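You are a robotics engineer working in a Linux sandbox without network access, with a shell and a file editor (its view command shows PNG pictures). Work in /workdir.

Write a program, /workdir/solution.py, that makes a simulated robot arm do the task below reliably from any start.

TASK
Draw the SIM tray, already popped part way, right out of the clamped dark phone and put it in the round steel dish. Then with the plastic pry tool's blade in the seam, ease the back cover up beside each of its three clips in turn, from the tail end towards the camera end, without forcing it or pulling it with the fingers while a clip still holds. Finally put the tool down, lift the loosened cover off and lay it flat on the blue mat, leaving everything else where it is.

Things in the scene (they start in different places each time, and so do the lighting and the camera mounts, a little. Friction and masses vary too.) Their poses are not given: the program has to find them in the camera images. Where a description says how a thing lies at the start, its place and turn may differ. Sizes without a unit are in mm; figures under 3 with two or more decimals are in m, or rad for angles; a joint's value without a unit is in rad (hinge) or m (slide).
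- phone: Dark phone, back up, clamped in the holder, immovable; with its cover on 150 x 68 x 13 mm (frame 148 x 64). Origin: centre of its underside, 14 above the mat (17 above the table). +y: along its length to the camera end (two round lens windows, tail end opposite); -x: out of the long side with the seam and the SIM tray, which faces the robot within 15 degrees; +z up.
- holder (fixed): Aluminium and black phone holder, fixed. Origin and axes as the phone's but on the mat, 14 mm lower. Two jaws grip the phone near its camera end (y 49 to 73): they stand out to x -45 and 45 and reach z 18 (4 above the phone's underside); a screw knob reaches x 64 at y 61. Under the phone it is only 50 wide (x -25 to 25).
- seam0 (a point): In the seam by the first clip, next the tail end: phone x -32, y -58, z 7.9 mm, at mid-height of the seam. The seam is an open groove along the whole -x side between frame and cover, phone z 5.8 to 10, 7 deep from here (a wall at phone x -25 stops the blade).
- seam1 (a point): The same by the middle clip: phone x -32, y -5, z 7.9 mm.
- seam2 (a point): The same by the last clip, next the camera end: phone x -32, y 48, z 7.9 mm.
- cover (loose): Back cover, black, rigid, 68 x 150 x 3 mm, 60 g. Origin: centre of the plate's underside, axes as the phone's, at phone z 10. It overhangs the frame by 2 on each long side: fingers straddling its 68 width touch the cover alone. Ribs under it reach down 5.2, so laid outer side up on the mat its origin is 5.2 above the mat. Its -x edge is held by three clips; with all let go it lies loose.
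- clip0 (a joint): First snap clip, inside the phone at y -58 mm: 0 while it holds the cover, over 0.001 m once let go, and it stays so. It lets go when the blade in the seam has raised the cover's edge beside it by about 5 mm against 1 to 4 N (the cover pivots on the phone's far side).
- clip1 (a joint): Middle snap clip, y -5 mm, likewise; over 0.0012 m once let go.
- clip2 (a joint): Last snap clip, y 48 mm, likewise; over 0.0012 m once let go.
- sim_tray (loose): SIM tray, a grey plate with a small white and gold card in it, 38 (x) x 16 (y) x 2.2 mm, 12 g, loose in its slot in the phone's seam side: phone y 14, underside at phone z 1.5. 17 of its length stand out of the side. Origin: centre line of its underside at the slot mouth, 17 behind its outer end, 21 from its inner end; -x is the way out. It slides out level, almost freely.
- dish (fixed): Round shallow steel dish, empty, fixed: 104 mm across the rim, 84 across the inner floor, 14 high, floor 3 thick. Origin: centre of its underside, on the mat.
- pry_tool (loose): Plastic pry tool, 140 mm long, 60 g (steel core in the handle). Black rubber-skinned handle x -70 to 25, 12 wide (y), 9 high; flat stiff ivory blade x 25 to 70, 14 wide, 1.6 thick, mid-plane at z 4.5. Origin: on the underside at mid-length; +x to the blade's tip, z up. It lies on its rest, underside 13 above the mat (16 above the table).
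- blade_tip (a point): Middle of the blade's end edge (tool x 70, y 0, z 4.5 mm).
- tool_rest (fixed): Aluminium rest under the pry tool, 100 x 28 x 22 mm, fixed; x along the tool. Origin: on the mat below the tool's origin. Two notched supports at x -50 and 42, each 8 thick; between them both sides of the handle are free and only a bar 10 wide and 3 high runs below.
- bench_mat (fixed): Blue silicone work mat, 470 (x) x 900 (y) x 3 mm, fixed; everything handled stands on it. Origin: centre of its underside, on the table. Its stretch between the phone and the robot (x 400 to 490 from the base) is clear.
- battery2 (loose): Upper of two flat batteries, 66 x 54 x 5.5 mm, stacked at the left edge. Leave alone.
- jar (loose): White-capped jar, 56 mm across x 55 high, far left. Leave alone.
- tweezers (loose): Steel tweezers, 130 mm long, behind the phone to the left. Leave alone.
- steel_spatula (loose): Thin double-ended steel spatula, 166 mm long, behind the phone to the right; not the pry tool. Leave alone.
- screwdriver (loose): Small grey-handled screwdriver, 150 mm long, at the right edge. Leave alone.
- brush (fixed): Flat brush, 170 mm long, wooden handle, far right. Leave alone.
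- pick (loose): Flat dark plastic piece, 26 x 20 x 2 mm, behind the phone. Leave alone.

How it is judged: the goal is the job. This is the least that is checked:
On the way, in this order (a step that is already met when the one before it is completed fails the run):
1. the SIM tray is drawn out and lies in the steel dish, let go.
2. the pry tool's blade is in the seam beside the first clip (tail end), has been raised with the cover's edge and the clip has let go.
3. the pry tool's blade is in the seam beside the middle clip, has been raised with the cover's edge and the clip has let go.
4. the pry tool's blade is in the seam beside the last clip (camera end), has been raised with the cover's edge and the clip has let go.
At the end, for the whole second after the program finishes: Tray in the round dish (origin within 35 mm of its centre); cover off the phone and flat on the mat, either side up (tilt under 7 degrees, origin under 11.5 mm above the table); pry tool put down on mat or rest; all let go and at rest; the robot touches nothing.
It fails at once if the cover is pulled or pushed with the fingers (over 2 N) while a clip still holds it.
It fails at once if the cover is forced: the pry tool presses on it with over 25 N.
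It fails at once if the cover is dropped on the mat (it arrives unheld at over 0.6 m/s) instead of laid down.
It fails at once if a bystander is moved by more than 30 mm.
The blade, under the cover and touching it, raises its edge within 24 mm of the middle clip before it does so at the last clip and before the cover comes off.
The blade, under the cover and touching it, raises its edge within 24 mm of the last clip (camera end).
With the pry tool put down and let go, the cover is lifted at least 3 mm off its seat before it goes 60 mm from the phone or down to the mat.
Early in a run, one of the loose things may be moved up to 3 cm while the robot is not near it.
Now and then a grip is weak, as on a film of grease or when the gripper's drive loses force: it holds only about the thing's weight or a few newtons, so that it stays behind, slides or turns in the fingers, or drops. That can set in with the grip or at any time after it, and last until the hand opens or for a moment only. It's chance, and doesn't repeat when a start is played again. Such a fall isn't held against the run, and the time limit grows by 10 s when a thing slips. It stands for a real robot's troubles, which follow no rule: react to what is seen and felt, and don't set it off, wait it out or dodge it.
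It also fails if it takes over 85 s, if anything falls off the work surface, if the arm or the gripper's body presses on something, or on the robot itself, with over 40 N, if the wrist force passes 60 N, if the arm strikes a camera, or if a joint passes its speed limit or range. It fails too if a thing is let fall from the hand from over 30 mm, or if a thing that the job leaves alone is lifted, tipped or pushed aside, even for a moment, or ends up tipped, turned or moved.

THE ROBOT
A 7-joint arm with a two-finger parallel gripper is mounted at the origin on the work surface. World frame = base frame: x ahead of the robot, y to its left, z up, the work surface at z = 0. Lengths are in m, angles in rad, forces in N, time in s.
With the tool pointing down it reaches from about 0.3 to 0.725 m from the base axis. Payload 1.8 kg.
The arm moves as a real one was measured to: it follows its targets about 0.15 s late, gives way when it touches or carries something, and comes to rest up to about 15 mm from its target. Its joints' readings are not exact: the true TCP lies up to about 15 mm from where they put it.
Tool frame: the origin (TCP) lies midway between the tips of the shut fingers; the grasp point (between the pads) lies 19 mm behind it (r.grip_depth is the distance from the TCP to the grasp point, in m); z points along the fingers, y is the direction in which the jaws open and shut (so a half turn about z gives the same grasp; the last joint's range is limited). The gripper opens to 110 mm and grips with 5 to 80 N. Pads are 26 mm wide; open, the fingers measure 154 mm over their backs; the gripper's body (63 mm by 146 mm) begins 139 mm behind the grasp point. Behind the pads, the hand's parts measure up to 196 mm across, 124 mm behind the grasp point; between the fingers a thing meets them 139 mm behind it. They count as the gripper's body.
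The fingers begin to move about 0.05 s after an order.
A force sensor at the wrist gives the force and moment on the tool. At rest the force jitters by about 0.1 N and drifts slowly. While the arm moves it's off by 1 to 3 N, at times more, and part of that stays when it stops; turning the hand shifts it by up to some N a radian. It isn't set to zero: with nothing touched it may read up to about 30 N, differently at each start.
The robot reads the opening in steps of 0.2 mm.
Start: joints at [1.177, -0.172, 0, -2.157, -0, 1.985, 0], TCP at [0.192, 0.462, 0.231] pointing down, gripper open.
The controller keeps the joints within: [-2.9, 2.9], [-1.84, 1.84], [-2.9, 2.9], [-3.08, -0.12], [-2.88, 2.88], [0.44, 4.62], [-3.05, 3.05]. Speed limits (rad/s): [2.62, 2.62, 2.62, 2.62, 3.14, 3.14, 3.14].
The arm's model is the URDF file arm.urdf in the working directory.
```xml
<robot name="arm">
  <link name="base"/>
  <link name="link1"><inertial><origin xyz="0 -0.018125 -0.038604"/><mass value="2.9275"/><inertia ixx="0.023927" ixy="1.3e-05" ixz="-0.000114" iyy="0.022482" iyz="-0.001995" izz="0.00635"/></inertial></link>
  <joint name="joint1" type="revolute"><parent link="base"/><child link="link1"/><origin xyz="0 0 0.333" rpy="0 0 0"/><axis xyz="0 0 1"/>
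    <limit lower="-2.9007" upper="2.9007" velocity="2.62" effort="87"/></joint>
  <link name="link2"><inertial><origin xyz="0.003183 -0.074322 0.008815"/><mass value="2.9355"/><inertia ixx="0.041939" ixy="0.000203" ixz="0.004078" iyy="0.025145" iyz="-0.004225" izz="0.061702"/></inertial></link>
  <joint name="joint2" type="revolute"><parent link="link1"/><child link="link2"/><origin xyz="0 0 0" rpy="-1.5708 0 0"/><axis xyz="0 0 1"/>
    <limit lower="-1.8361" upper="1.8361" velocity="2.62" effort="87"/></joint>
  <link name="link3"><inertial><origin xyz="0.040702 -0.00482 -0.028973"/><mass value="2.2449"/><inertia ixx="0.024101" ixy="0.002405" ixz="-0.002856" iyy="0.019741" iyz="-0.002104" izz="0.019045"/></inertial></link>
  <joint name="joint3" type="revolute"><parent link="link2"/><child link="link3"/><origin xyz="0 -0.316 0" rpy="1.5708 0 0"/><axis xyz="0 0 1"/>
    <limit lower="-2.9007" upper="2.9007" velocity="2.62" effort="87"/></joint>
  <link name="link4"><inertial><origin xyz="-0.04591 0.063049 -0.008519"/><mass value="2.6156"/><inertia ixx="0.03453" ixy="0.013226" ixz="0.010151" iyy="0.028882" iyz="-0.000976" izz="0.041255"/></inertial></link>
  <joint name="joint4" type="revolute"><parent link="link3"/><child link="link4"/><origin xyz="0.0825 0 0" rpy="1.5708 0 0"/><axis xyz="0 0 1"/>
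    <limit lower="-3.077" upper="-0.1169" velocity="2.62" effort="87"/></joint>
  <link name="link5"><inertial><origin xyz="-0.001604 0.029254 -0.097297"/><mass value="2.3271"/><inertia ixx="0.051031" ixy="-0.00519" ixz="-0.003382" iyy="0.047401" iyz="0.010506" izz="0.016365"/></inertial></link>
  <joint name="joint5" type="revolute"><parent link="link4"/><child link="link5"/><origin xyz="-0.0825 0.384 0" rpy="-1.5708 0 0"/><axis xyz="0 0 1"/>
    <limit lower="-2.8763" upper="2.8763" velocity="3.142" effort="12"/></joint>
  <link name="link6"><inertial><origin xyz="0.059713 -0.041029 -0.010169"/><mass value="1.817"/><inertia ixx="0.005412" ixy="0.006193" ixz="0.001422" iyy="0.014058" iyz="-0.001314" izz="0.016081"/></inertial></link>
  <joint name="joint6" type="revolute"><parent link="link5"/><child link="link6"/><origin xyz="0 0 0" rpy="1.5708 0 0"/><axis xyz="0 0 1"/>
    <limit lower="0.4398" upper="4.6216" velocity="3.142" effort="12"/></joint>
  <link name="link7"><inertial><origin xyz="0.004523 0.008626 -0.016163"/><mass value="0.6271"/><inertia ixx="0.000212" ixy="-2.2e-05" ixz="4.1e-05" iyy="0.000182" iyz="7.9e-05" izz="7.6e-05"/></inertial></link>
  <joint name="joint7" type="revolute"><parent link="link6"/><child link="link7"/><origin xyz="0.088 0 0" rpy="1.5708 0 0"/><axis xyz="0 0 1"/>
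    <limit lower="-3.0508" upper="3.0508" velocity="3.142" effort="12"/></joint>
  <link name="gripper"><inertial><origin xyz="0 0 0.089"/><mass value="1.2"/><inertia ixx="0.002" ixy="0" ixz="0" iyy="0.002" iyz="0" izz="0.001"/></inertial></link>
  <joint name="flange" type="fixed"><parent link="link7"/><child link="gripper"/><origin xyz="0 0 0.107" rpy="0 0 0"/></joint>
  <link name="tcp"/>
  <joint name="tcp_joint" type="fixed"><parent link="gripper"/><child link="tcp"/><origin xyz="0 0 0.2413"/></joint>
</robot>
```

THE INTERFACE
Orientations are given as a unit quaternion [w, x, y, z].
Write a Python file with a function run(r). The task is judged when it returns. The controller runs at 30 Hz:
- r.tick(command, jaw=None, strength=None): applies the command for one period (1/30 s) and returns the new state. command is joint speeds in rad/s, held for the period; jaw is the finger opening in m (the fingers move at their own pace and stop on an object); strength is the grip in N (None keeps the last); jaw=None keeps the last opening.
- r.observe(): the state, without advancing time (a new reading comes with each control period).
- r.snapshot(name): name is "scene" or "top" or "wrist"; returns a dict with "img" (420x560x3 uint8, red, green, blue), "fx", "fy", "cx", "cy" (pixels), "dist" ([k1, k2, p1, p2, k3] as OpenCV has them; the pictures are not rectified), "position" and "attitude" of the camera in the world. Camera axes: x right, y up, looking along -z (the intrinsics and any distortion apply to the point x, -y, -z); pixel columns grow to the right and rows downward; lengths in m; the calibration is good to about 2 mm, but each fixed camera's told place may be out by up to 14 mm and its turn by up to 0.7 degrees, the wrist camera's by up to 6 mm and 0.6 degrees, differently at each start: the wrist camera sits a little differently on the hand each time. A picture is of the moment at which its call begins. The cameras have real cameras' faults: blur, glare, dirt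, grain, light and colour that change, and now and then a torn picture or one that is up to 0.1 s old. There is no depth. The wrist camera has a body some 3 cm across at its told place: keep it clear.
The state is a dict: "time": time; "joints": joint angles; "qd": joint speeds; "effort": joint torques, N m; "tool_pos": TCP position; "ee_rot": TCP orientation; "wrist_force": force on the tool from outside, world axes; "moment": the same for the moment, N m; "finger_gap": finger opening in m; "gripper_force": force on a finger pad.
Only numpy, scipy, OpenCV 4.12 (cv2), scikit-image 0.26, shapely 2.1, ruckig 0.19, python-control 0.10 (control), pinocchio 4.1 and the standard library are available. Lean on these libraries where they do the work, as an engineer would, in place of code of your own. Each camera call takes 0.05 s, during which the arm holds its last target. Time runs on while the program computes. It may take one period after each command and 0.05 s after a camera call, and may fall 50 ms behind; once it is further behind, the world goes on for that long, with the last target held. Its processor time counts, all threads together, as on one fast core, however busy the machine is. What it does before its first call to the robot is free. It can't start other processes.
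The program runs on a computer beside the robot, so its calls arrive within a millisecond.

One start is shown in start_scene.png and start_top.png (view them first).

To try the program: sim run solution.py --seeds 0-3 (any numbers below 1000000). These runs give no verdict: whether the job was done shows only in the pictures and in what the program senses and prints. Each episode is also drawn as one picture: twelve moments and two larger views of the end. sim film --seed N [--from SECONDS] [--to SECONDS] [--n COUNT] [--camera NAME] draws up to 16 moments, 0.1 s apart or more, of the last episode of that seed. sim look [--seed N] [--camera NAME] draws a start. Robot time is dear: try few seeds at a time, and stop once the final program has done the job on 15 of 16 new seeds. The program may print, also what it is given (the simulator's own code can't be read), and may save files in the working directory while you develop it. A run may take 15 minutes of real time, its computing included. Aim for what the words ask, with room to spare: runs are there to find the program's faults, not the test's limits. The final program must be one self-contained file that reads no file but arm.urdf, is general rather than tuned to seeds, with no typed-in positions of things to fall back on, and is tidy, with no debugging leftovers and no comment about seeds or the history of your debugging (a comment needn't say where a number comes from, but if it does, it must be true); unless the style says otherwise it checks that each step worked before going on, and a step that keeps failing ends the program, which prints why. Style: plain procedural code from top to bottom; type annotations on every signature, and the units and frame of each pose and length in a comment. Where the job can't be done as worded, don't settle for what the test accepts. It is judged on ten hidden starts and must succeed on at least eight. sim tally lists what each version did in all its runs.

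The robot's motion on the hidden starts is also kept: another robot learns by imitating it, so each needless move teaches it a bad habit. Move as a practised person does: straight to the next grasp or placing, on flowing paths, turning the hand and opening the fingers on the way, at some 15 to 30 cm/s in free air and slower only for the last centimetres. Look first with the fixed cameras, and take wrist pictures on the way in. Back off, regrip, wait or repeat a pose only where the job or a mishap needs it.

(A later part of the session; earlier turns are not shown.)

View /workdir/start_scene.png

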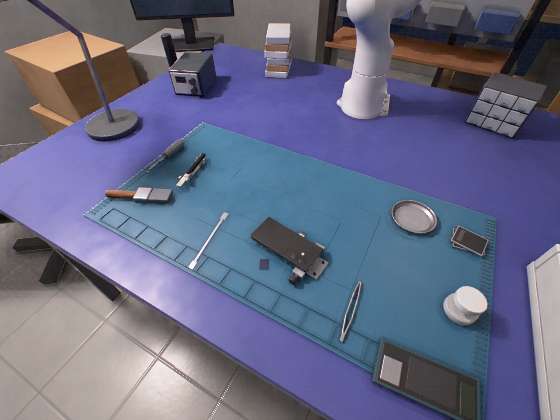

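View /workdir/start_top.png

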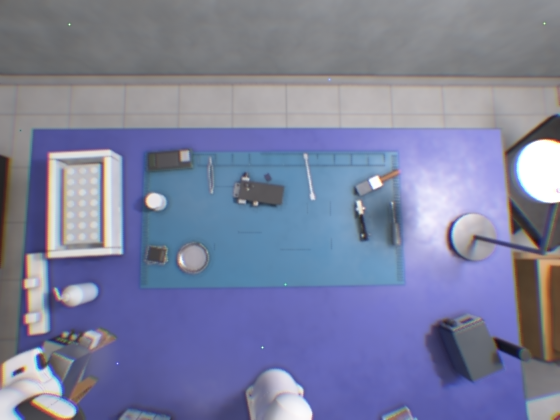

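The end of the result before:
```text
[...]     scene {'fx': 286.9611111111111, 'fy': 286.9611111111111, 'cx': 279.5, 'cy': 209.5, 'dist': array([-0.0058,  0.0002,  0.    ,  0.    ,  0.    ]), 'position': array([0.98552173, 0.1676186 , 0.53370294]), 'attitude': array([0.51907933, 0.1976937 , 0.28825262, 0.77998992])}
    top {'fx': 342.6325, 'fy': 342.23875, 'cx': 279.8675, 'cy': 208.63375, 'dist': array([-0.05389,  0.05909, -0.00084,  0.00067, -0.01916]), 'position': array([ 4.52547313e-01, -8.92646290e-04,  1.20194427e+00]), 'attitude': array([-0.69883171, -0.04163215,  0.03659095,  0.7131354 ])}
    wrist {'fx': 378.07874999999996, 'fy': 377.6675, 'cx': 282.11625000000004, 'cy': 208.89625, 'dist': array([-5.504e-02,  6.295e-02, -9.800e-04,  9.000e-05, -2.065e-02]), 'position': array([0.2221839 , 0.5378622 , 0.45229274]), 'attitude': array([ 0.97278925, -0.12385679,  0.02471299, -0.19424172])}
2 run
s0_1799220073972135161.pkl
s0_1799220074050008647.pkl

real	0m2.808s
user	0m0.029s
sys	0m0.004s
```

```bash
cd /workdir; rm data/*; cat > dev/p0.py <<'E'
import pickle, time, os, numpy as np
def run(r):
    d={n:r.snapshot(n) for n in ("scene","top","wrist")}
    d['state']=r.observe()
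    f='/workdir/data/tmp_%d.pkl'%(time.time_ns())
    pickle.dump(d,open(f,'wb')); print('FILE',f)
E
cat > dev/go.sh <<'E'
#!/bin/bash
# usage: go.sh prog seeds prefix
cd /workdir
sim run $1 --seeds $2 > data/last.txt 2>&1
awk -v p=$3 '/^seed /{s=$2; sub(":","",s)} /FILE/{system("mv "$2" data/"p"_"s".pkl")}' data/last.txt
grep -v FILE data/last.txt
E
chmod +x dev/go.sh; dev/go.sh dev/p0.py 0-11 s0 >/dev/null; ls data pics
cat > dev/ortho.py <<'E'
import pickle,numpy as np,cv2
from scipy.spatial.transform import Rotation as Ro
def proj(c,P):
    R=Ro.from_quat(c['attitude'],scalar_first=True).as_matrix()@np.diag([1,-1,-1])
    p=(P-c['position'])@R
    x=p[...,0]/p[...,2];y=p[...,1]/p[...,2];r=x*x+y*y;k1,k2,p1,p2,k3=c['dist']
    f=1+k1*r+k2*r*r+k3*r**3
    return np.stack([(x*f+2*p1*x*y+p2*(r+2*x*x))*c['fx']+c['cx'],(y*f+p1*(r+2*y*y)+2*p2*x*y)*c['fy']+c['cy']],-1)
def ortho(c,z,res=.0015):
    X,Y=np.meshgrid(np.arange(.8,.28,-res),np.arange(.48,-.48,-res),indexing='ij')
    uv=proj(c,np.stack([X,Y,X*0+z],-1)).astype('f4')
    return cv2.remap(c['img'],uv[...,0],uv[...,1],cv2.INTER_CUBIC)
if __name__=='__main__':
  for n in('top','scene'):
    ims=[ortho(pickle.load(open(f'data/s0_{i}.pkl','rb'))[n],.025) for i in range(12)]
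    cv2.imwrite(f'pics/o_{n}.png',np.vstack([np.hstack(ims[i:i+3]) for i in range(0,12,3)])[...,::-1])
E
python dev/ortho.py
```

View /workdir/pics/o_top.png

View /workdir/pics/o_scene.png

```text
data:
last.txt
s0_0.pkl
s0_1.pkl
s0_10.pkl
s0_11.pkl
s0_2.pkl
s0_3.pkl
s0_4.pkl
s0_5.pkl
s0_6.pkl
s0_7.pkl
s0_8.pkl
s0_9.pkl

pics:
look_1.png
look_2.png
look_3.png
```

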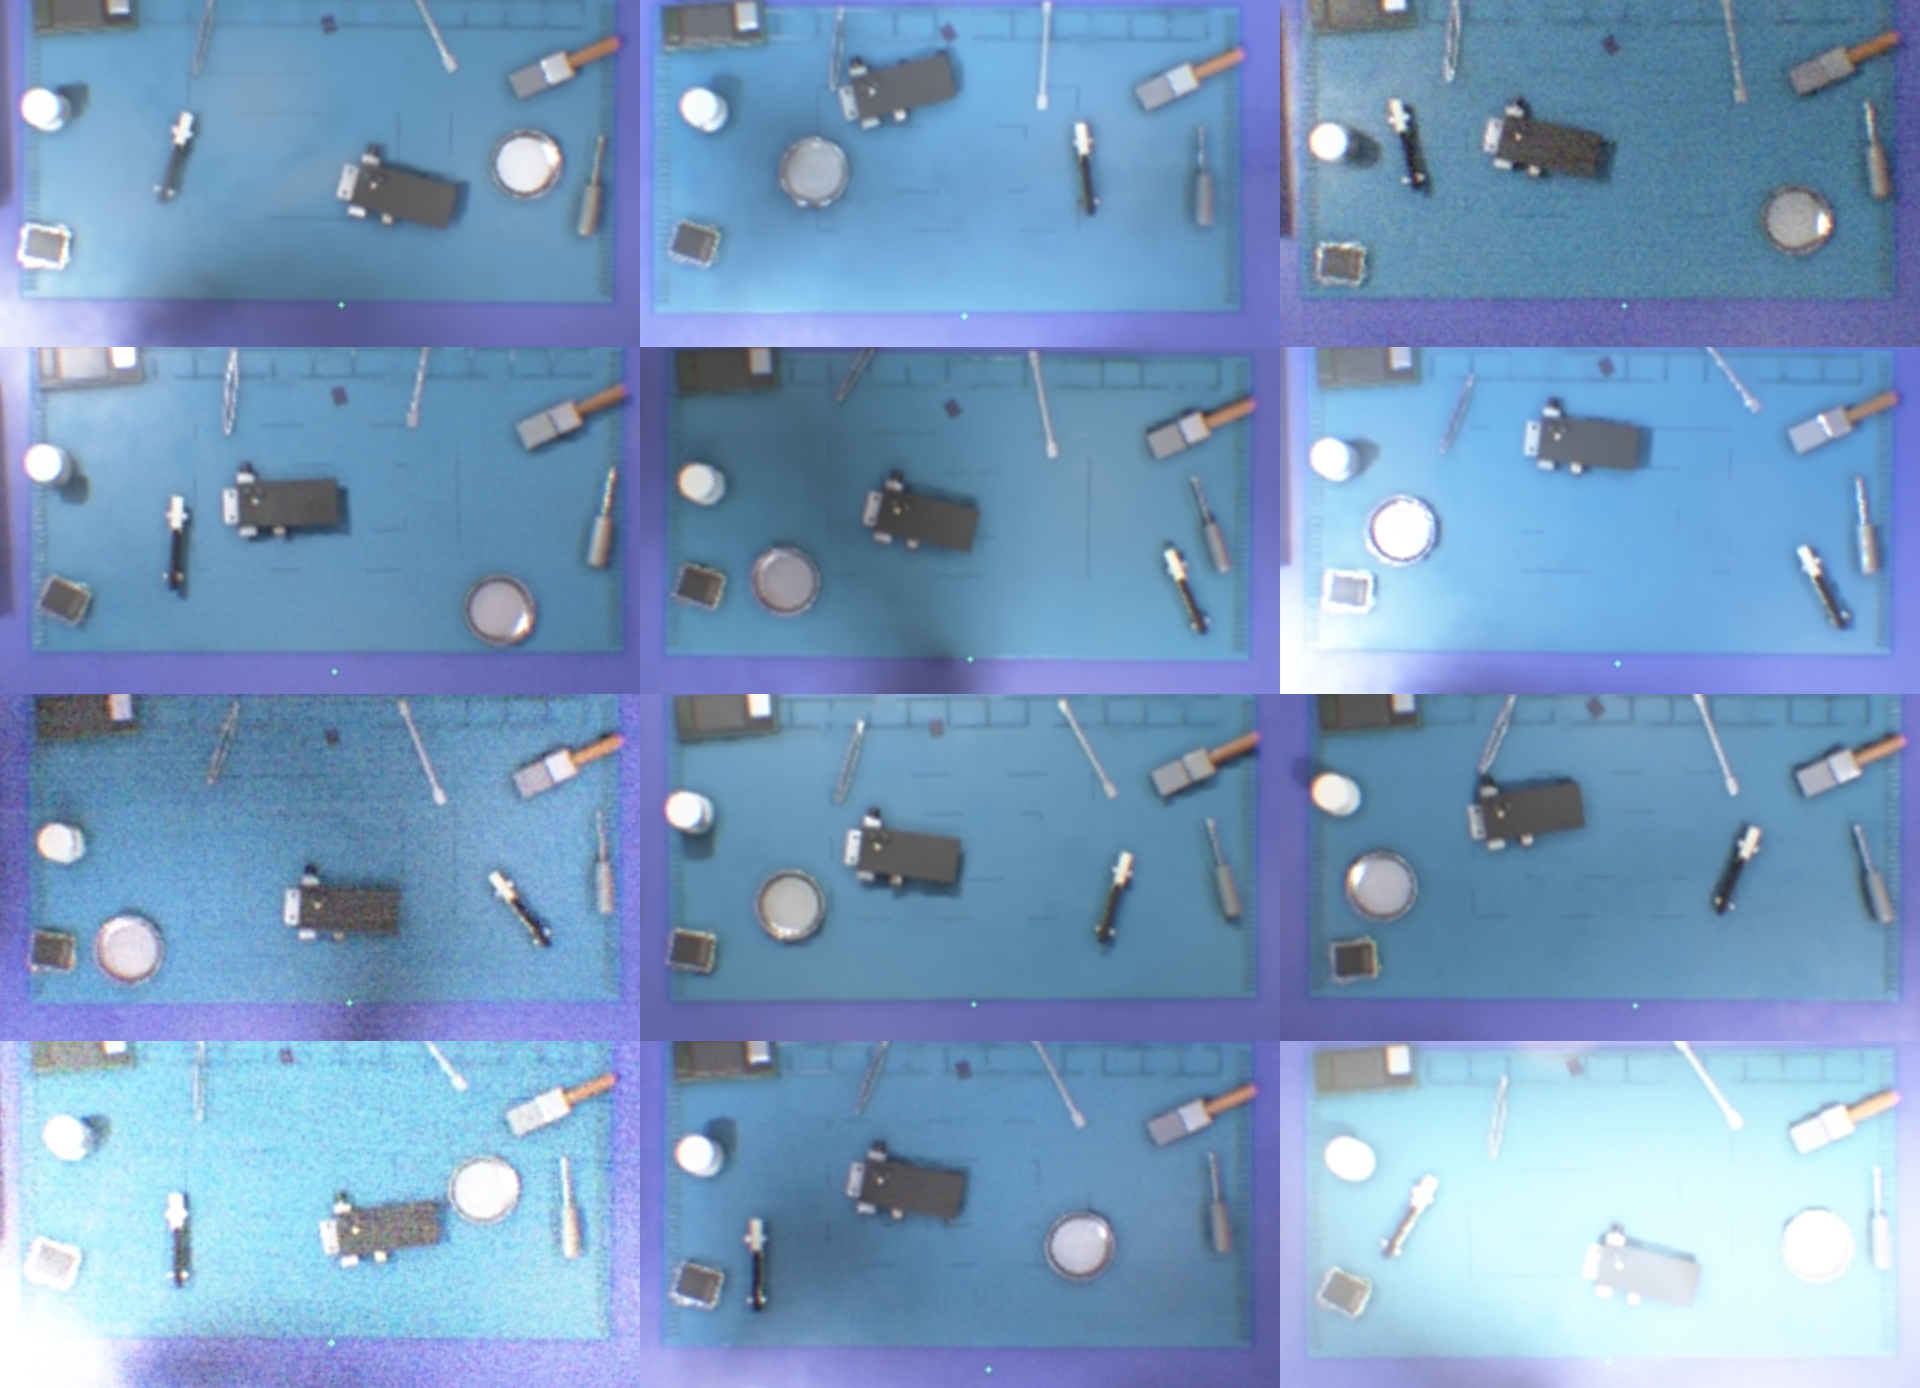

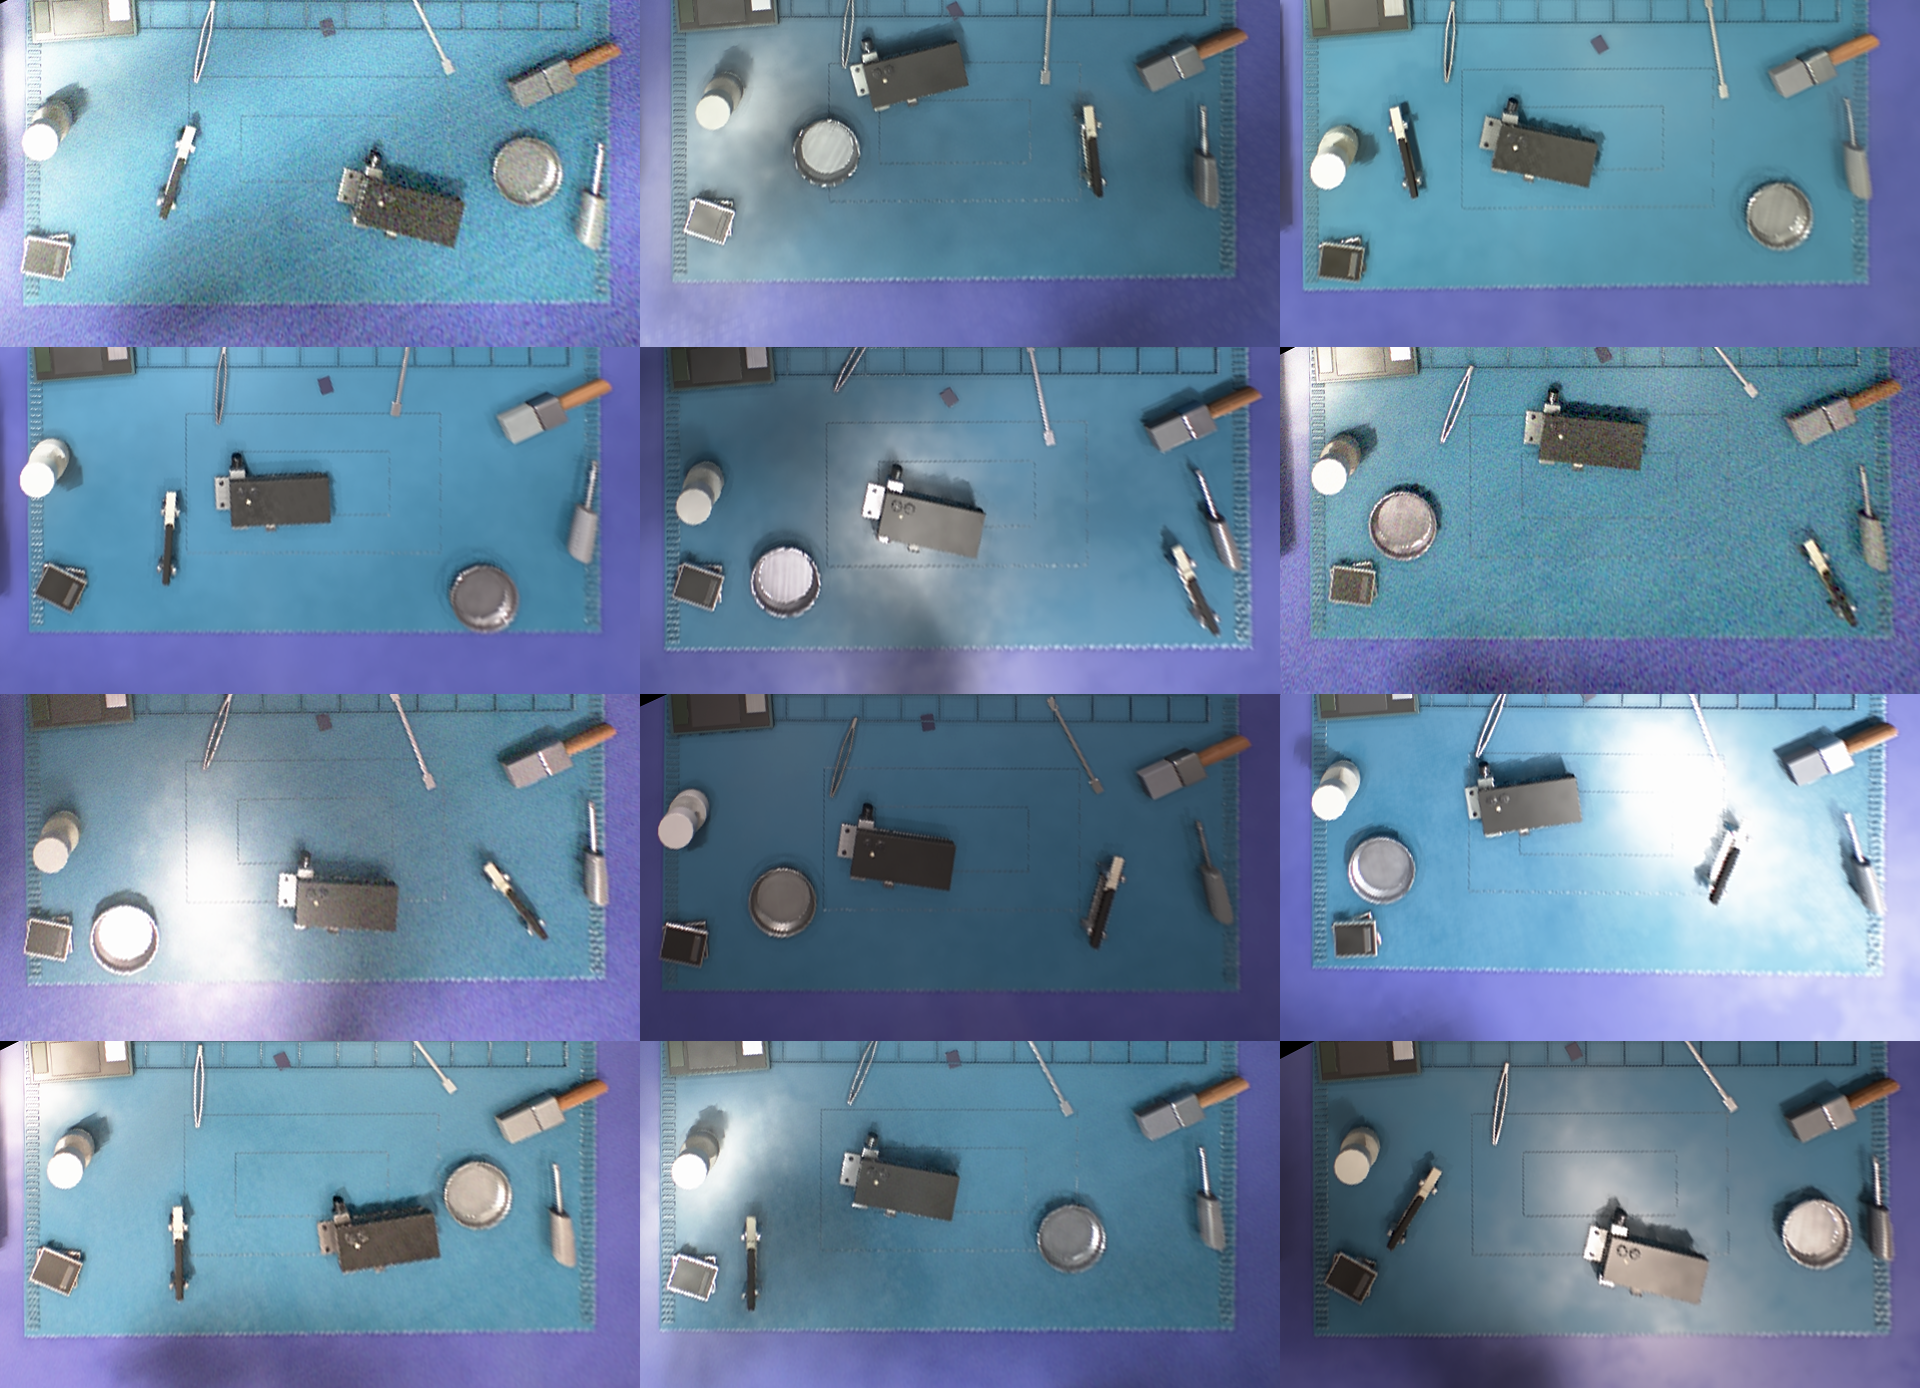

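```bash
cd /workdir; cat > dev/p1.py <<'E'
import pickle, time, numpy as np, pinocchio as pin
from scipy.spatial.transform import Rotation as Ro
M=pin.buildModelFromUrdf('arm.urdf');D=M.createData();F=M.getFrameId('tcp')
def fk(q):
    pin.framesForwardKinematics(M,D,q);return D.oMf[F].translation.copy(),D.oMf[F].rotation.copy()
def ik(q,p,R):
    q=q.copy()
    for _ in range(4):
        p0,R0=fk(q);J=pin.computeFrameJacobian(M,D,q,F,pin.LOCAL_WORLD_ALIGNED)
        e=np.r_[p-p0,pin.log3(R@R0.T)];i=[0,1,3,4,5,6]
        q[i]+=np.linalg.solve(J[:,i],e)
    return q
def down(y): return Ro.from_euler('z',y).as_matrix()@np.diag([1.,-1,-1])
def run(r):
    s=r.observe();q=s['joints'].copy();log=[];pics=[]
    cur=np.r_[fk(q)[0],1.177]
    def tick(x,jaw=None):
        nonlocal q,s
        qn=ik(q,x[:3],down(x[3]));s=r.tick((qn-q)*30,jaw=jaw);q=qn;log.append((x.copy(),q.copy(),s))
    def mv(x,T,jaw=None,hold=.8):
        nonlocal cur
        x=np.array(x,float);n=int(T*30)
        for k in range(1,n+1):
            u=k/n;tick(cur+(x-cur)*(10*u**3-15*u**4+6*u**5),jaw)
        cur=x
        for k in range(int(hold*30)):tick(x,jaw)
    def snap(): pics.append((r.snapshot('wrist'),s))
    snap()
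    mv([.555,.21,.10,-.3],2,.04);snap()
    mv([.555,.21,.05,-.3],1,.04);snap()
    mv([.455,-.105,.10,-.23],2,.04);snap()
    mv([.455,-.105,.05,-.23],1,.04);snap()
    mv([.455,-.105,.05,-.23],.1,.0);snap()
    mv([.455,-.105,.06,-.23],2,.0)
    mv([.455,-.105,.05,-.23],2,.0)
    mv([.465,-.105,.05,-.23],2,.11);snap()
    mv([.455,-.105,.05,-.23],2,.016);snap()
    mv([.555,-.31,.07,-.4],1.5,.016);snap()
    f='/workdir/data/tmp_%d.pkl'%(time.time_ns())
    pickle.dump((log,pics),open(f,'wb')); print('FILE',f)
E
dev/go.sh dev/p1.py 0 p1
cat > dev/a1.py <<'E'
import pickle,numpy as np,cv2
from scipy.spatial.transform import Rotation as Ro
log,pics=pickle.load(open('data/p1_0.pkl','rb'))
ims=[p[0]['img'] for p in pics]
cv2.imwrite('pics/a.png',np.vstack([np.hstack(ims[i:i+3]) for i in range(0,9,3)])[...,::-1])
np.set_printoptions(precision=2,suppress=True,linewidth=200)
for x,q,s in log[::6]:
    print('%.2f'%s['time'],x[:3]*1e3,(s['tool_pos']-x[:3])*1e3,(s['joints']-q)*1e3,s['wrist_force'],'%.1f'%(s['finger_gap']*1e3))
for c,s in pics:
    R=Ro.from_quat(s['ee_rot'],scalar_first=True)
    print(R.inv().apply(c['position']-s['tool_pos'])*1e3,(R.inv()*Ro.from_quat(c['attitude'],scalar_first=True)).as_euler('xyz',degrees=True))
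E
python dev/a1.py; python -c "import matplotlib"
```

View /workdir/pics/a.png

```text
seed 0: ran (25.35 s)
  peaks (forces smoothed over 0.04 s; joint_speed as a share of its limit): {'wrist_N': 1.3, 'joint_speed': 0.31}
  printed:
seed 0 drawn, picture: /workdir/pics/film_15_0.png
1 run
0.08 [191.48 460.76 230.2 ] [-0.01  0.01  0.  ] [ 0.03  1.68 -0.02  2.19  0.02 -2.18 -0.01] [  3.52   6.56 -11.24] 110.5
0.28 [196.27 457.45 228.48] [-4.73  3.26  1.69] [11.48  4.16 -0.19  9.24  0.02 -6.8  -8.03] [  3.45   6.52 -11.15] 52.7
0.48 [217.46 442.83 220.89] [-18.9   12.06   6.43] [ 48.81  12.41  -4.13  31.77   0.02 -27.13 -40.41] [  2.72   7.48 -11.1 ] 40.2
0.68 [259.01 414.17 206.01] [-32.92  19.82  11.27] [ 90.6   15.59 -12.71  51.1    0.02 -57.54 -80.79] [  1.42   8.04 -10.9 ] 40.0
0.88 [317.47 373.85 185.07] [-43.56  25.89  15.77] [ 124.23   -9.4   -22.32   37.25    0.02  -70.2  -117.83] [  2.38   6.86 -11.88] 40.0
1.08 [384.58 327.55 161.04] [-50.08  26.25  20.02] [ 135.48  -61.08  -29.29  -10.08    0.01  -66.62 -146.64] [  3.32   7.85 -10.82] 40.0
1.28 [449.92 282.49 137.64] [-50.23  22.29  18.33] [ 120.83  -99.11  -31.1   -65.87    0.01  -39.54 -160.92] [  2.92   6.46 -11.42] 40.0
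1.48 [503.47 245.54 118.46] [-42.75  14.77  14.62] [  91.9  -105.35  -31.24  -94.36    0.01  -11.47 -151.92] [  4.69   6.29 -11.16] 40.0
1.68 [538.31 221.51 105.98] [-28.77   5.57   9.31] [  61.28  -78.81  -31.23  -81.35   -0.      1.94 -117.67] [  4.43   5.68 -11.86] 40.0
1.88 [553.15 211.28 100.66] [-13.8   -2.7    2.82] [ 35.71 -38.54 -29.87 -45.7   -0.     3.25 -69.92] [  5.05   5.5  -12.  ] 40.0
2.08 [555. 210. 100.] [-3.79 -4.92 -0.5 ] [ 20.3  -11.61 -24.32 -17.49   0.     3.29 -31.18] [  4.2    5.86 -11.67] 40.0
2.28 [555. 210. 100.] [-2.77 -2.65  0.03] [ 19.23  -9.24 -20.49 -13.09  -0.     3.28 -16.94] [  3.65   6.65 -11.32] 40.0
2.48 [555. 210. 100.] [-2.75 -2.6   0.05] [ 18.92  -9.24 -20.12 -13.02   0.     3.28 -14.75] [  3.69   6.21 -11.64] 40.0
2.68 [555. 210. 100.] [-2.7  -2.74  0.06] [ 18.65  -9.24 -20.11 -13.01  -0.     3.27 -14.59] [  3.87   6.21 -11.62] 40.0
2.93 [555.   210.    99.98] [-2.7  -2.73  0.07] [ 18.66  -9.26 -20.1  -13.    -0.01   3.24 -14.53] [  4.01   6.24 -11.67] 40.0
3.13 [555.   210.    95.66] [-2.71 -2.73  4.37] [ 18.66 -15.13 -20.11  -9.2    0.    -6.47 -14.51] [  3.88   6.37 -11.71] 40.0
3.33 [555.   210.    81.18] [-4.3  -3.38 14.5 ] [ 18.66 -28.31 -20.11   2.53  -0.01 -38.72 -14.42] [  3.96   6.2  -11.01] 40.0
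3.53 [555.   210.    63.08] [-5.59 -4.05 15.72] [ 18.59 -27.78 -20.11   9.19   0.   -54.3  -14.39] [  4.26   6.6  -11.91] 40.0
3.73 [555.   210.    51.77] [-5.36 -4.16  7.22] [ 18.56 -13.1  -20.11   6.71  -0.   -39.71 -14.38] [  3.93   6.42 -12.21] 40.0
3.93 [555. 210.  50.] [-4.23 -3.82  0.47] [ 18.56  -0.31 -20.11   5.56   0.   -24.4  -14.26] [  3.61   6.59 -12.23] 40.0
4.13 [555. 210.  50.] [-3.52 -3.55  0.42] [ 18.56   0.13 -20.1    5.57  -0.01 -21.9  -14.18] [  3.94   6.28 -11.29] 40.0
4.33 [555. 210.  50.] [-3.47 -3.54  0.44] [ 18.56   0.12 -20.11   5.56  -0.01 -21.73 -14.16] [  3.85   6.53 -11.35] 40.0
4.53 [555. 210.  50.] [-3.47 -3.53  0.44] [ 18.56   0.13 -20.1    5.57  -0.   -21.74 -14.16] [  3.79   6.59 -11.69] 40.0
4.78 [555.   209.99  50.  ] [-3.47 -3.52  0.43] [ 18.58   0.15 -20.11   5.6   -0.01 -21.74 -14.14] [  3.78   6.52 -11.58] 40.0
4.98 [553.68 205.83  50.66] [-2.08  0.46 -0.23] [ 24.06   8.19 -20.11  15.84   0.   -23.95  -7.42] [  3.83   6.65 -11.6 ] 40.0
5.18 [547.85 187.47  53.58] [ 4.11 13.48 -4.24] [ 41.55  42.97 -20.11  56.76  -0.   -32.72  22.87] [  3.78   6.44 -11.47] 40.0
5.38 [536.42 151.47  59.29] [ 12.07  27.56 -11.15] [ 62.4   89.12 -20.11 104.19   0.   -41.55  65.24] [  4.32   7.74 -11.85] 40.0
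5.58 [520.34 100.81  67.33] [ 17.39  36.24 -12.23] [ 80.05 109.17 -20.11 124.49   0.01 -46.64  92.55] [  3.73   6.9  -11.12] 40.0
5.78 [501.88  42.66  76.56] [ 18.24  39.16 -11.45] [ 93.13 106.26 -20.67 114.76   0.01 -42.21 110.55] [  4.54   5.46 -10.76] 40.0
5.98 [483.91 -13.95  85.55] [ 16.05  36.22 -10.42] [ 95.99  88.34 -22.13  87.15   0.02 -31.06 114.09] [  4.43   6.57 -10.88] 40.0
6.18 [469.17 -60.35  92.91] [12.95 28.16 -8.43] [ 83.74  62.69 -22.74  55.69   0.02 -17.    99.4 ] [  3.48   5.54 -10.65] 40.0
6.38 [459.59 -90.54  97.7 ] [ 9.36 16.62 -6.16] [ 60.11  40.36 -22.74  32.14   0.02  -5.91  70.36] [  3.44   5.25 -11.17] 40.0
6.58 [ 455.51 -103.4    99.75] [ 6.    5.11 -4.3 ] [ 35.05  27.38 -22.74  20.6    0.02  -0.82  37.98] [  3.37   5.47 -11.29] 40.0
6.78 [ 455. -105.  100.] [ 4.12 -0.76 -3.48] [ 21.63  22.75 -22.36  17.2    0.01  -0.18  18.32] [  3.43   6.   -11.36] 40.0
6.98 [ 455. -105.  100.] [ 4.19  0.47 -3.61] [ 21.    22.66 -18.97  16.78   0.01  -0.17  16.91] [  3.73   6.62 -11.33] 40.0
7.18 [ 455. -105.  100.] [ 4.2   0.64 -3.62] [ 20.84  22.65 -18.42  16.75   0.01  -0.18  16.92] [  3.62   6.51 -11.45] 40.0
7.38 [ 455. -105.  100.] [ 4.2   0.58 -3.62] [ 20.71  22.65 -18.43  16.76   0.02  -0.18  16.92] [  3.98   6.21 -11.5 ] 40.0
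7.63 [ 455.   -105.     99.98] [ 4.2   0.58 -3.59] [ 20.72  22.62 -18.42  16.78   0.01  -0.23  16.91] [  3.91   6.35 -11.4 ] 40.0
7.83 [ 455.   -105.     95.66] [3.96 0.64 0.54] [ 20.72  14.88 -18.42  20.52   0.02 -12.14  16.91] [  4.02   6.43 -11.11] 40.0
8.03 [ 455.   -105.     81.18] [-0.79  1.68 11.27] [ 20.61 -12.24 -18.43  24.18   0.02 -51.27  16.92] [  4.1    6.13 -11.23] 40.0
8.23 [ 455.   -105.     63.08] [-5.31  2.63 17.02] [ 20.52 -37.49 -18.43  13.2    0.01 -66.6   16.91] [  3.64   6.25 -10.46] 40.0
8.43 [ 455.   -105.     51.77] [-5.91  2.58  9.26] [ 20.52 -23.96 -18.41   5.32   0.01 -46.19  16.91] [  3.49   5.87 -11.73] 40.0
8.63 [ 455. -105.   50.] [-4.44  2.11  0.59] [ 20.52  -1.46 -18.42   4.91   0.01 -23.37  16.92] [  3.98   5.88 -12.39] 40.0
8.83 [ 455. -105.   50.] [-3.59  1.9   0.12] [ 20.51   0.24 -18.43   4.91   0.01 -19.48  16.91] [  3.88   6.39 -11.52] 40.0
9.03 [ 455. -105.   50.] [-3.51  1.88  0.15] [ 20.51   0.24 -18.42   4.92   0.   -19.28  16.91] [  3.94   6.41 -11.27] 40.0
9.23 [ 455. -105.   50.] [-3.52  1.88  0.14] [ 20.51   0.24 -18.42   4.91   0.01 -19.28  16.91] [  3.79   6.4  -11.37] 40.0
9.48 [ 455. -105.   50.] [-3.52  1.89  0.14] [ 20.52   0.24 -18.42   4.91   0.01 -19.28  16.92] [  3.95   6.4  -11.36] 40.0
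9.68 [ 455. -105.   50.] [-3.51  1.88  0.14] [ 20.51   0.24 -18.42   4.92   0.01 -19.29  16.92] [  3.91   6.37 -11.4 ] 2.4
9.88 [ 455. -105.   50.] [-3.52  1.89  0.14] [ 20.52   0.25 -18.42   4.91   0.01 -19.29  16.92] [  3.9    6.26 -11.47] 0.4
10.08 [ 455. -105.   50.] [-3.51  1.88  0.15] [ 20.51   0.24 -18.42   4.92   0.01 -19.29  16.91] [  3.91   6.49 -11.36] 0.4
10.28 [ 455. -105.   50.] [-3.52  1.88  0.14] [ 20.51   0.24 -18.42   4.91   0.02 -19.28  16.91] [  4.05   6.53 -11.31] 0.4
10.53 [ 455.   -105.     50.03] [-3.52  1.88  0.11] [ 20.51   0.3  -18.42   4.89   0.01 -19.21  16.91] [  3.94   6.4  -11.37] 0.4
10.73 [ 455.   -105.     50.35] [-3.51  1.89 -0.21] [ 20.53   1.01 -18.41   4.72   0.02 -18.3   16.91] [  3.81   6.32 -11.55] 0.4
10.93 [ 455.   -105.     51.22] [-3.52  1.88 -1.07] [ 20.51   2.89 -18.42   4.21   0.02 -15.92  16.91] [  3.96   6.26 -11.36] 0.4
11.13 [ 455.   -105.     52.62] [-3.51  1.88 -2.47] [ 20.52   5.93 -18.43   3.4    0.01 -12.07  16.91] [  3.97   6.12 -11.38] 0.4
11.33 [ 455.   -105.     54.38] [-3.08  1.78 -3.94] [ 20.51   9.73 -18.42   3.1    0.01  -7.22  16.91] [  3.51   6.26 -11.52] 0.4
11.53 [ 455.   -105.     56.24] [-1.62  1.46 -4.84] [ 20.52  13.72 -18.42   4.44   0.02  -2.09  16.91] [  3.76   6.35 -11.17] 0.4
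11.73 [ 455.  -105.    57.9] [-0.29  1.15 -5.62] [ 20.52  17.26 -18.42   5.68   0.01   2.51  16.91] [  4.34   6.2  -11.34] 0.4
11.93 [ 455.   -105.     59.13] [ 0.74  0.92 -5.73] [ 20.51  18.37 -18.42   5.96   0.02   5.91  16.91] [  4.5    6.3  -11.43] 0.4
12.13 [ 455.   -105.     59.81] [ 1.45  0.77 -5.19] [ 20.52  17.22 -18.42   5.54   0.01   7.76  16.92] [  3.93   6.32 -11.62] 0.4
12.33 [ 455. -105.   60.] [ 1.75  0.71 -4.86] [ 20.52  16.49 -18.42   5.39   0.02   8.29  16.91] [  3.95   6.66 -11.28] 0.4
12.53 [ 455. -105.   60.] [ 1.77  0.7  -4.83] [ 20.51  16.42 -18.43   5.4    0.01   8.29  16.92] [  3.81   6.65 -11.34] 0.4
12.73 [ 455. -105.   60.] [ 1.78  0.7  -4.83] [ 20.51  16.42 -18.42   5.4    0.01   8.3   16.91] [  3.62   6.6  -11.44] 0.4
12.93 [ 455. -105.   60.] [ 1.78  0.7  -4.82] [ 20.52  16.41 -18.42   5.41   0.01   8.3   16.92] [  3.67   6.68 -11.4 ] 0.4
13.13 [ 455. -105.   60.] [ 1.78  0.71 -4.83] [ 20.52  16.42 -18.42   5.4    0.01   8.3   16.91] [  3.74   6.62 -11.2 ] 0.4
13.33 [ 455.   -105.     59.97] [ 1.77  0.7  -4.8 ] [ 20.51  16.36 -18.42   5.42   0.     8.22  16.91] [  3.73   6.59 -11.47] 0.4
13.53 [ 455.   -105.     59.65] [ 1.77  0.71 -4.47] [ 20.52  15.67 -18.42   5.62   0.02   7.32  16.91] [  3.89   6.58 -11.45] 0.4
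13.73 [ 455.   -105.     58.78] [ 1.78  0.7  -3.61] [ 20.52  13.85 -18.42   6.19   0.02   4.94  16.92] [  3.92   6.61 -11.23] 0.4
13.93 [ 455.   -105.     57.38] [ 1.78  0.7  -2.21] [ 20.52  10.88 -18.42   7.08   0.01   1.08  16.91] [  3.87   6.73 -11.22] 0.4
14.13 [ 455.   -105.     55.62] [ 1.78  0.7  -0.45] [ 20.52   7.11 -18.42   8.18   0.02  -3.78  16.92] [  3.87   6.57 -11.41] 0.4
14.33 [ 455.   -105.     53.76] [1.3  0.81 1.09] [ 20.51   3.11 -18.42   8.47   0.01  -8.91  16.91] [  3.86   6.41 -11.31] 0.4
14.53 [ 455.  -105.    52.1] [-0.19  1.15  1.75] [ 20.51  -0.49 -18.43   6.9    0.02 -13.49  16.92] [  4.09   6.31 -11.15] 0.4
14.73 [ 455.   -105.     50.87] [-1.31  1.41  2.23] [ 20.52  -3.17 -18.43   5.7    0.   -16.9   16.92] [  3.95   6.32 -11.44] 0.4
14.93 [ 455.   -105.     50.19] [-2.07  1.58  2.4 ] [ 20.51  -4.64 -18.41   4.78   0.02 -18.76  16.91] [  4.11   6.24 -11.55] 0.4
15.13 [ 455. -105.   50.] [-2.43  1.66  2.35] [ 20.51  -5.05 -18.42   4.28   0.01 -19.28  16.92] [  3.83   6.36 -11.25] 0.4
15.33 [ 455. -105.   50.] [-2.47  1.67  2.32] [ 20.52  -5.06 -18.43   4.2    0.02 -19.29  16.91] [  3.94   6.29 -11.25] 0.4
15.53 [ 455. -105.   50.] [-2.47  1.68  2.32] [ 20.52  -5.06 -18.42   4.2    0.02 -19.28  16.91] [  3.83   6.19 -11.3 ] 0.4
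15.73 [ 455. -105.   50.] [-2.48  1.67  2.32] [ 20.52  -5.07 -18.43   4.19   0.01 -19.29  16.91] [  3.83   6.24 -11.25] 0.4
15.93 [ 455. -105.   50.] [-2.48  1.67  2.32] [ 20.52  -5.06 -18.43   4.19   0.01 -19.28  16.92] [  4.05   6.28 -11.12] 0.4
16.13 [ 455.03 -105.     50.  ] [-2.5   1.68  2.33] [ 20.5   -5.14 -18.41   4.11   0.02 -19.26  16.9 ] [  3.79   6.18 -11.19] 20.4
16.33 [ 455.35 -105.     50.  ] [-2.83  1.68  2.32] [ 20.34  -5.97 -18.42   3.05   0.02 -19.05  16.74] [  3.78   6.17 -11.2 ] 98.5
16.53 [ 456.22 -105.     50.  ] [-3.7   1.67  2.31] [ 19.92  -8.15 -18.42   0.28   0.01 -18.48  16.32] [  3.69   6.18 -11.16] 109.8
16.73 [ 457.62 -105.     50.  ] [-5.13  1.75  2.23] [ 19.27 -11.53 -18.29  -4.21   0.01 -17.55  15.66] [  3.85   6.44 -11.2 ] 110.0
16.93 [ 459.38 -105.     50.  ] [-6.83  2.    2.08] [ 18.43 -15.62 -17.73  -9.88   0.   -16.03  14.83] [  4.15   6.07 -11.34] 110.0
17.13 [ 461.24 -105.     50.  ] [-7.59  2.05  2.13] [ 17.55 -18.57 -17.07 -13.84   0.01 -13.79  13.95] [  3.87   6.35 -10.92] 110.0
17.33 [ 462.9 -105.    50. ] [-7.16  1.84  2.23] [ 16.77 -18.35 -16.45 -13.64   0.02 -12.63  13.17] [  3.93   6.21 -11.58] 110.0
17.53 [ 464.13 -105.     50.  ] [-6.61  1.66  2.02] [ 16.2  -16.69 -15.93 -12.41   0.01 -11.76  12.59] [  3.82   6.02 -12.1 ] 110.0
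17.73 [ 464.81 -105.     50.  ] [-5.99  1.53  1.91] [ 15.89 -15.08 -15.57 -10.88   0.01 -11.28  12.28] [  3.61   6.49 -11.72] 110.0
17.93 [ 465. -105.   50.] [-5.53  1.46  1.85] [ 15.8  -13.86 -15.4   -9.61   0.01 -11.13  12.2 ] [  3.85   6.6  -11.36] 110.0
18.13 [ 465. -105.   50.] [-5.39  1.43  1.82] [ 15.8  -13.44 -15.38  -9.18   0.   -11.14  12.2 ] [  3.9    6.54 -11.18] 110.0
18.33 [ 465. -105.   50.] [-5.39  1.43  1.82] [ 15.8  -13.44 -15.38  -9.17   0.01 -11.14  12.2 ] [  4.01   6.36 -11.4 ] 110.0
18.53 [ 465. -105.   50.] [-5.4   1.43  1.82] [ 15.79 -13.44 -15.38  -9.18   0.01 -11.14  12.19] [  3.96   6.47 -11.3 ] 110.0
18.73 [ 465. -105.   50.] [-5.4   1.44  1.82] [ 15.8  -13.44 -15.37  -9.19   0.01 -11.14  12.2 ] [  4.01   6.68 -11.22] 110.0
18.98 [ 464.97 -105.     50.  ] [-5.37  1.44  1.82] [ 15.82 -13.37 -15.37  -9.09   0.01 -11.16  12.2 ] [  3.99   6.45 -11.41] 90.1
19.18 [ 464.65 -105.     50.  ] [-5.04  1.44  1.82] [ 15.97 -12.55 -15.36  -8.03   0.01 -11.39  12.36] [  3.84   6.33 -11.21] 21.1
19.38 [ 463.78 -105.     50.  ] [-4.17  1.44  1.82] [ 16.36 -10.36 -15.36  -5.23   0.02 -12.    12.76] [  3.85   6.67 -11.21] 16.1
19.58 [ 462.38 -105.     50.  ] [-2.77  1.44  1.82] [ 17.02  -6.83 -15.37  -0.71   0.02 -12.98  13.42] [  3.99   6.51 -11.4 ] 16.1
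19.78 [ 460.62 -105.     50.  ] [-1.02  1.44  1.82] [ 17.84  -2.36 -15.37   4.97   0.01 -14.21  14.24] [  4.19   6.62 -11.25] 16.1
19.98 [ 458.76 -105.     50.  ] [0.28 1.54 1.45] [ 18.67   2.36 -15.38  10.02   0.01 -15.48  15.11] [  3.91   6.28 -11.16] 16.1
20.18 [ 457.1 -105.    50. ] [0.22 1.56 0.36] [ 18.7    6.59 -15.37  12.55   0.02 -16.6   15.91] [  4.     6.4  -11.29] 16.1
20.38 [ 455.87 -105.     50.  ] [ 0.12  1.49 -0.47] [ 18.51   9.73 -15.37  14.38   0.02 -17.43  16.5 ] [  4.06   6.12 -11.35] 16.1
20.58 [ 455.19 -105.     50.  ] [-0.1   1.47 -1.03] [ 18.39  11.46 -15.38  15.09   0.01 -17.87  16.83] [  4.29   6.45 -11.32] 16.1
20.78 [ 455. -105.   50.] [-0.34  1.47 -1.3 ] [ 18.26  11.93 -15.37  15.     0.01 -17.99  16.91] [  4.1    6.37 -11.37] 16.1
20.98 [ 455. -105.   50.] [-0.4   1.47 -1.34] [ 18.22  11.94 -15.38  14.9    0.01 -18.    16.92] [  4.11   6.3  -11.14] 16.1
21.18 [ 455. -105.   50.] [-0.4   1.47 -1.34] [ 18.22  11.95 -15.37  14.9    0.01 -18.    16.91] [  4.09   6.63 -11.32] 16.1
21.38 [ 455. -105.   50.] [-0.4   1.47 -1.34] [ 18.22  11.94 -15.37  14.91   0.01 -18.    16.91] [  4.11   6.48 -11.43] 16.1
21.58 [ 455. -105.   50.] [-0.4   1.47 -1.34] [ 18.23  11.94 -15.37  14.9    0.01 -17.99  16.91] [  4.1    6.47 -11.44] 16.1
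21.83 [ 455.61 -106.25   50.12] [-1.02  2.72 -1.47] [ 20.53   9.92 -15.37  11.93   0.01 -17.06  18.19] [  4.14   6.62 -11.33] 16.1
22.03 [ 462.64 -120.66   51.53] [-8.38 14.74 -2.77] [ 41.39 -13.85 -15.37 -22.67   0.01  -5.79  30.24] [  3.69   7.42 -11.36] 16.1
22.23 [ 479.39 -154.99   54.88] [-17.74  30.45   0.26] [ 64.59 -68.88 -15.37 -89.69   0.01  23.45  40.99] [  2.55   7.13 -10.55] 16.1
22.43 [ 502.92 -203.23   59.58] [-19.16  37.42   3.6 ] [  69.58 -110.35  -15.36 -148.69    0.01   71.47   37.74] [  3.58   7.54 -10.87] 16.1
22.63 [ 527.02 -252.64   64.4 ] [-18.06  34.81   2.52] [  58.93 -116.56  -15.4  -172.8    -0.    100.47   26.31] [  2.99   5.45 -10.97] 16.1
22.83 [ 545.23 -289.96   68.05] [-13.19  23.47   1.99] [  41.03  -96.36  -15.41 -151.07    0.     98.15   16.21] [  4.82   6.15 -11.58] 16.1
23.03 [ 553.85 -307.64   69.77] [-5.5  8.3  1.2] [ 24.02 -56.   -15.41 -92.98  -0.01  74.26  12.13] [  3.82   5.47 -11.11] 16.1
23.23 [ 555. -310.   70.] [ 1.02 -1.55  0.1 ] [ 15.34 -19.54 -15.42 -37.87  -0.01  47.3   12.17] [  4.07   5.98 -11.04] 16.1
23.43 [ 555. -310.   70.] [ 1.84 -1.73 -0.09] [ 15.22 -12.66 -14.95 -26.23  -0.01  37.1   12.16] [  3.97   6.51 -11.17] 16.1
23.63 [ 555. -310.   70.] [ 1.62 -1.59  0.02] [ 15.23 -12.66 -14.94 -25.62  -0.01  35.44  12.17] [  3.96   6.18 -11.32] 16.1
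23.83 [ 555. -310.   70.] [ 1.6  -1.57  0.01] [ 15.23 -12.66 -14.94 -25.62  -0.    35.34  12.17] [  3.9    6.14 -11.26] 16.1
[  82.61   -1.23 -222.23] [165.58   0.    90.02]
[  82.61   -1.23 -222.23] [165.58   0.    90.02]
[  82.61   -1.23 -222.23] [165.58   0.    90.02]
[  82.61   -1.23 -222.23] [165.58   0.    90.02]
[  82.61   -1.23 -222.22] [165.58   0.    90.02]
[  82.61   -1.22 -222.22] [165.58   0.    90.02]
[  82.61   -1.23 -222.23] [165.58   0.    90.02]
[  82.61   -1.23 -222.23] [165.58   0.    90.02]
[  82.61   -1.22 -222.23] [165.58   0.    90.02]
```

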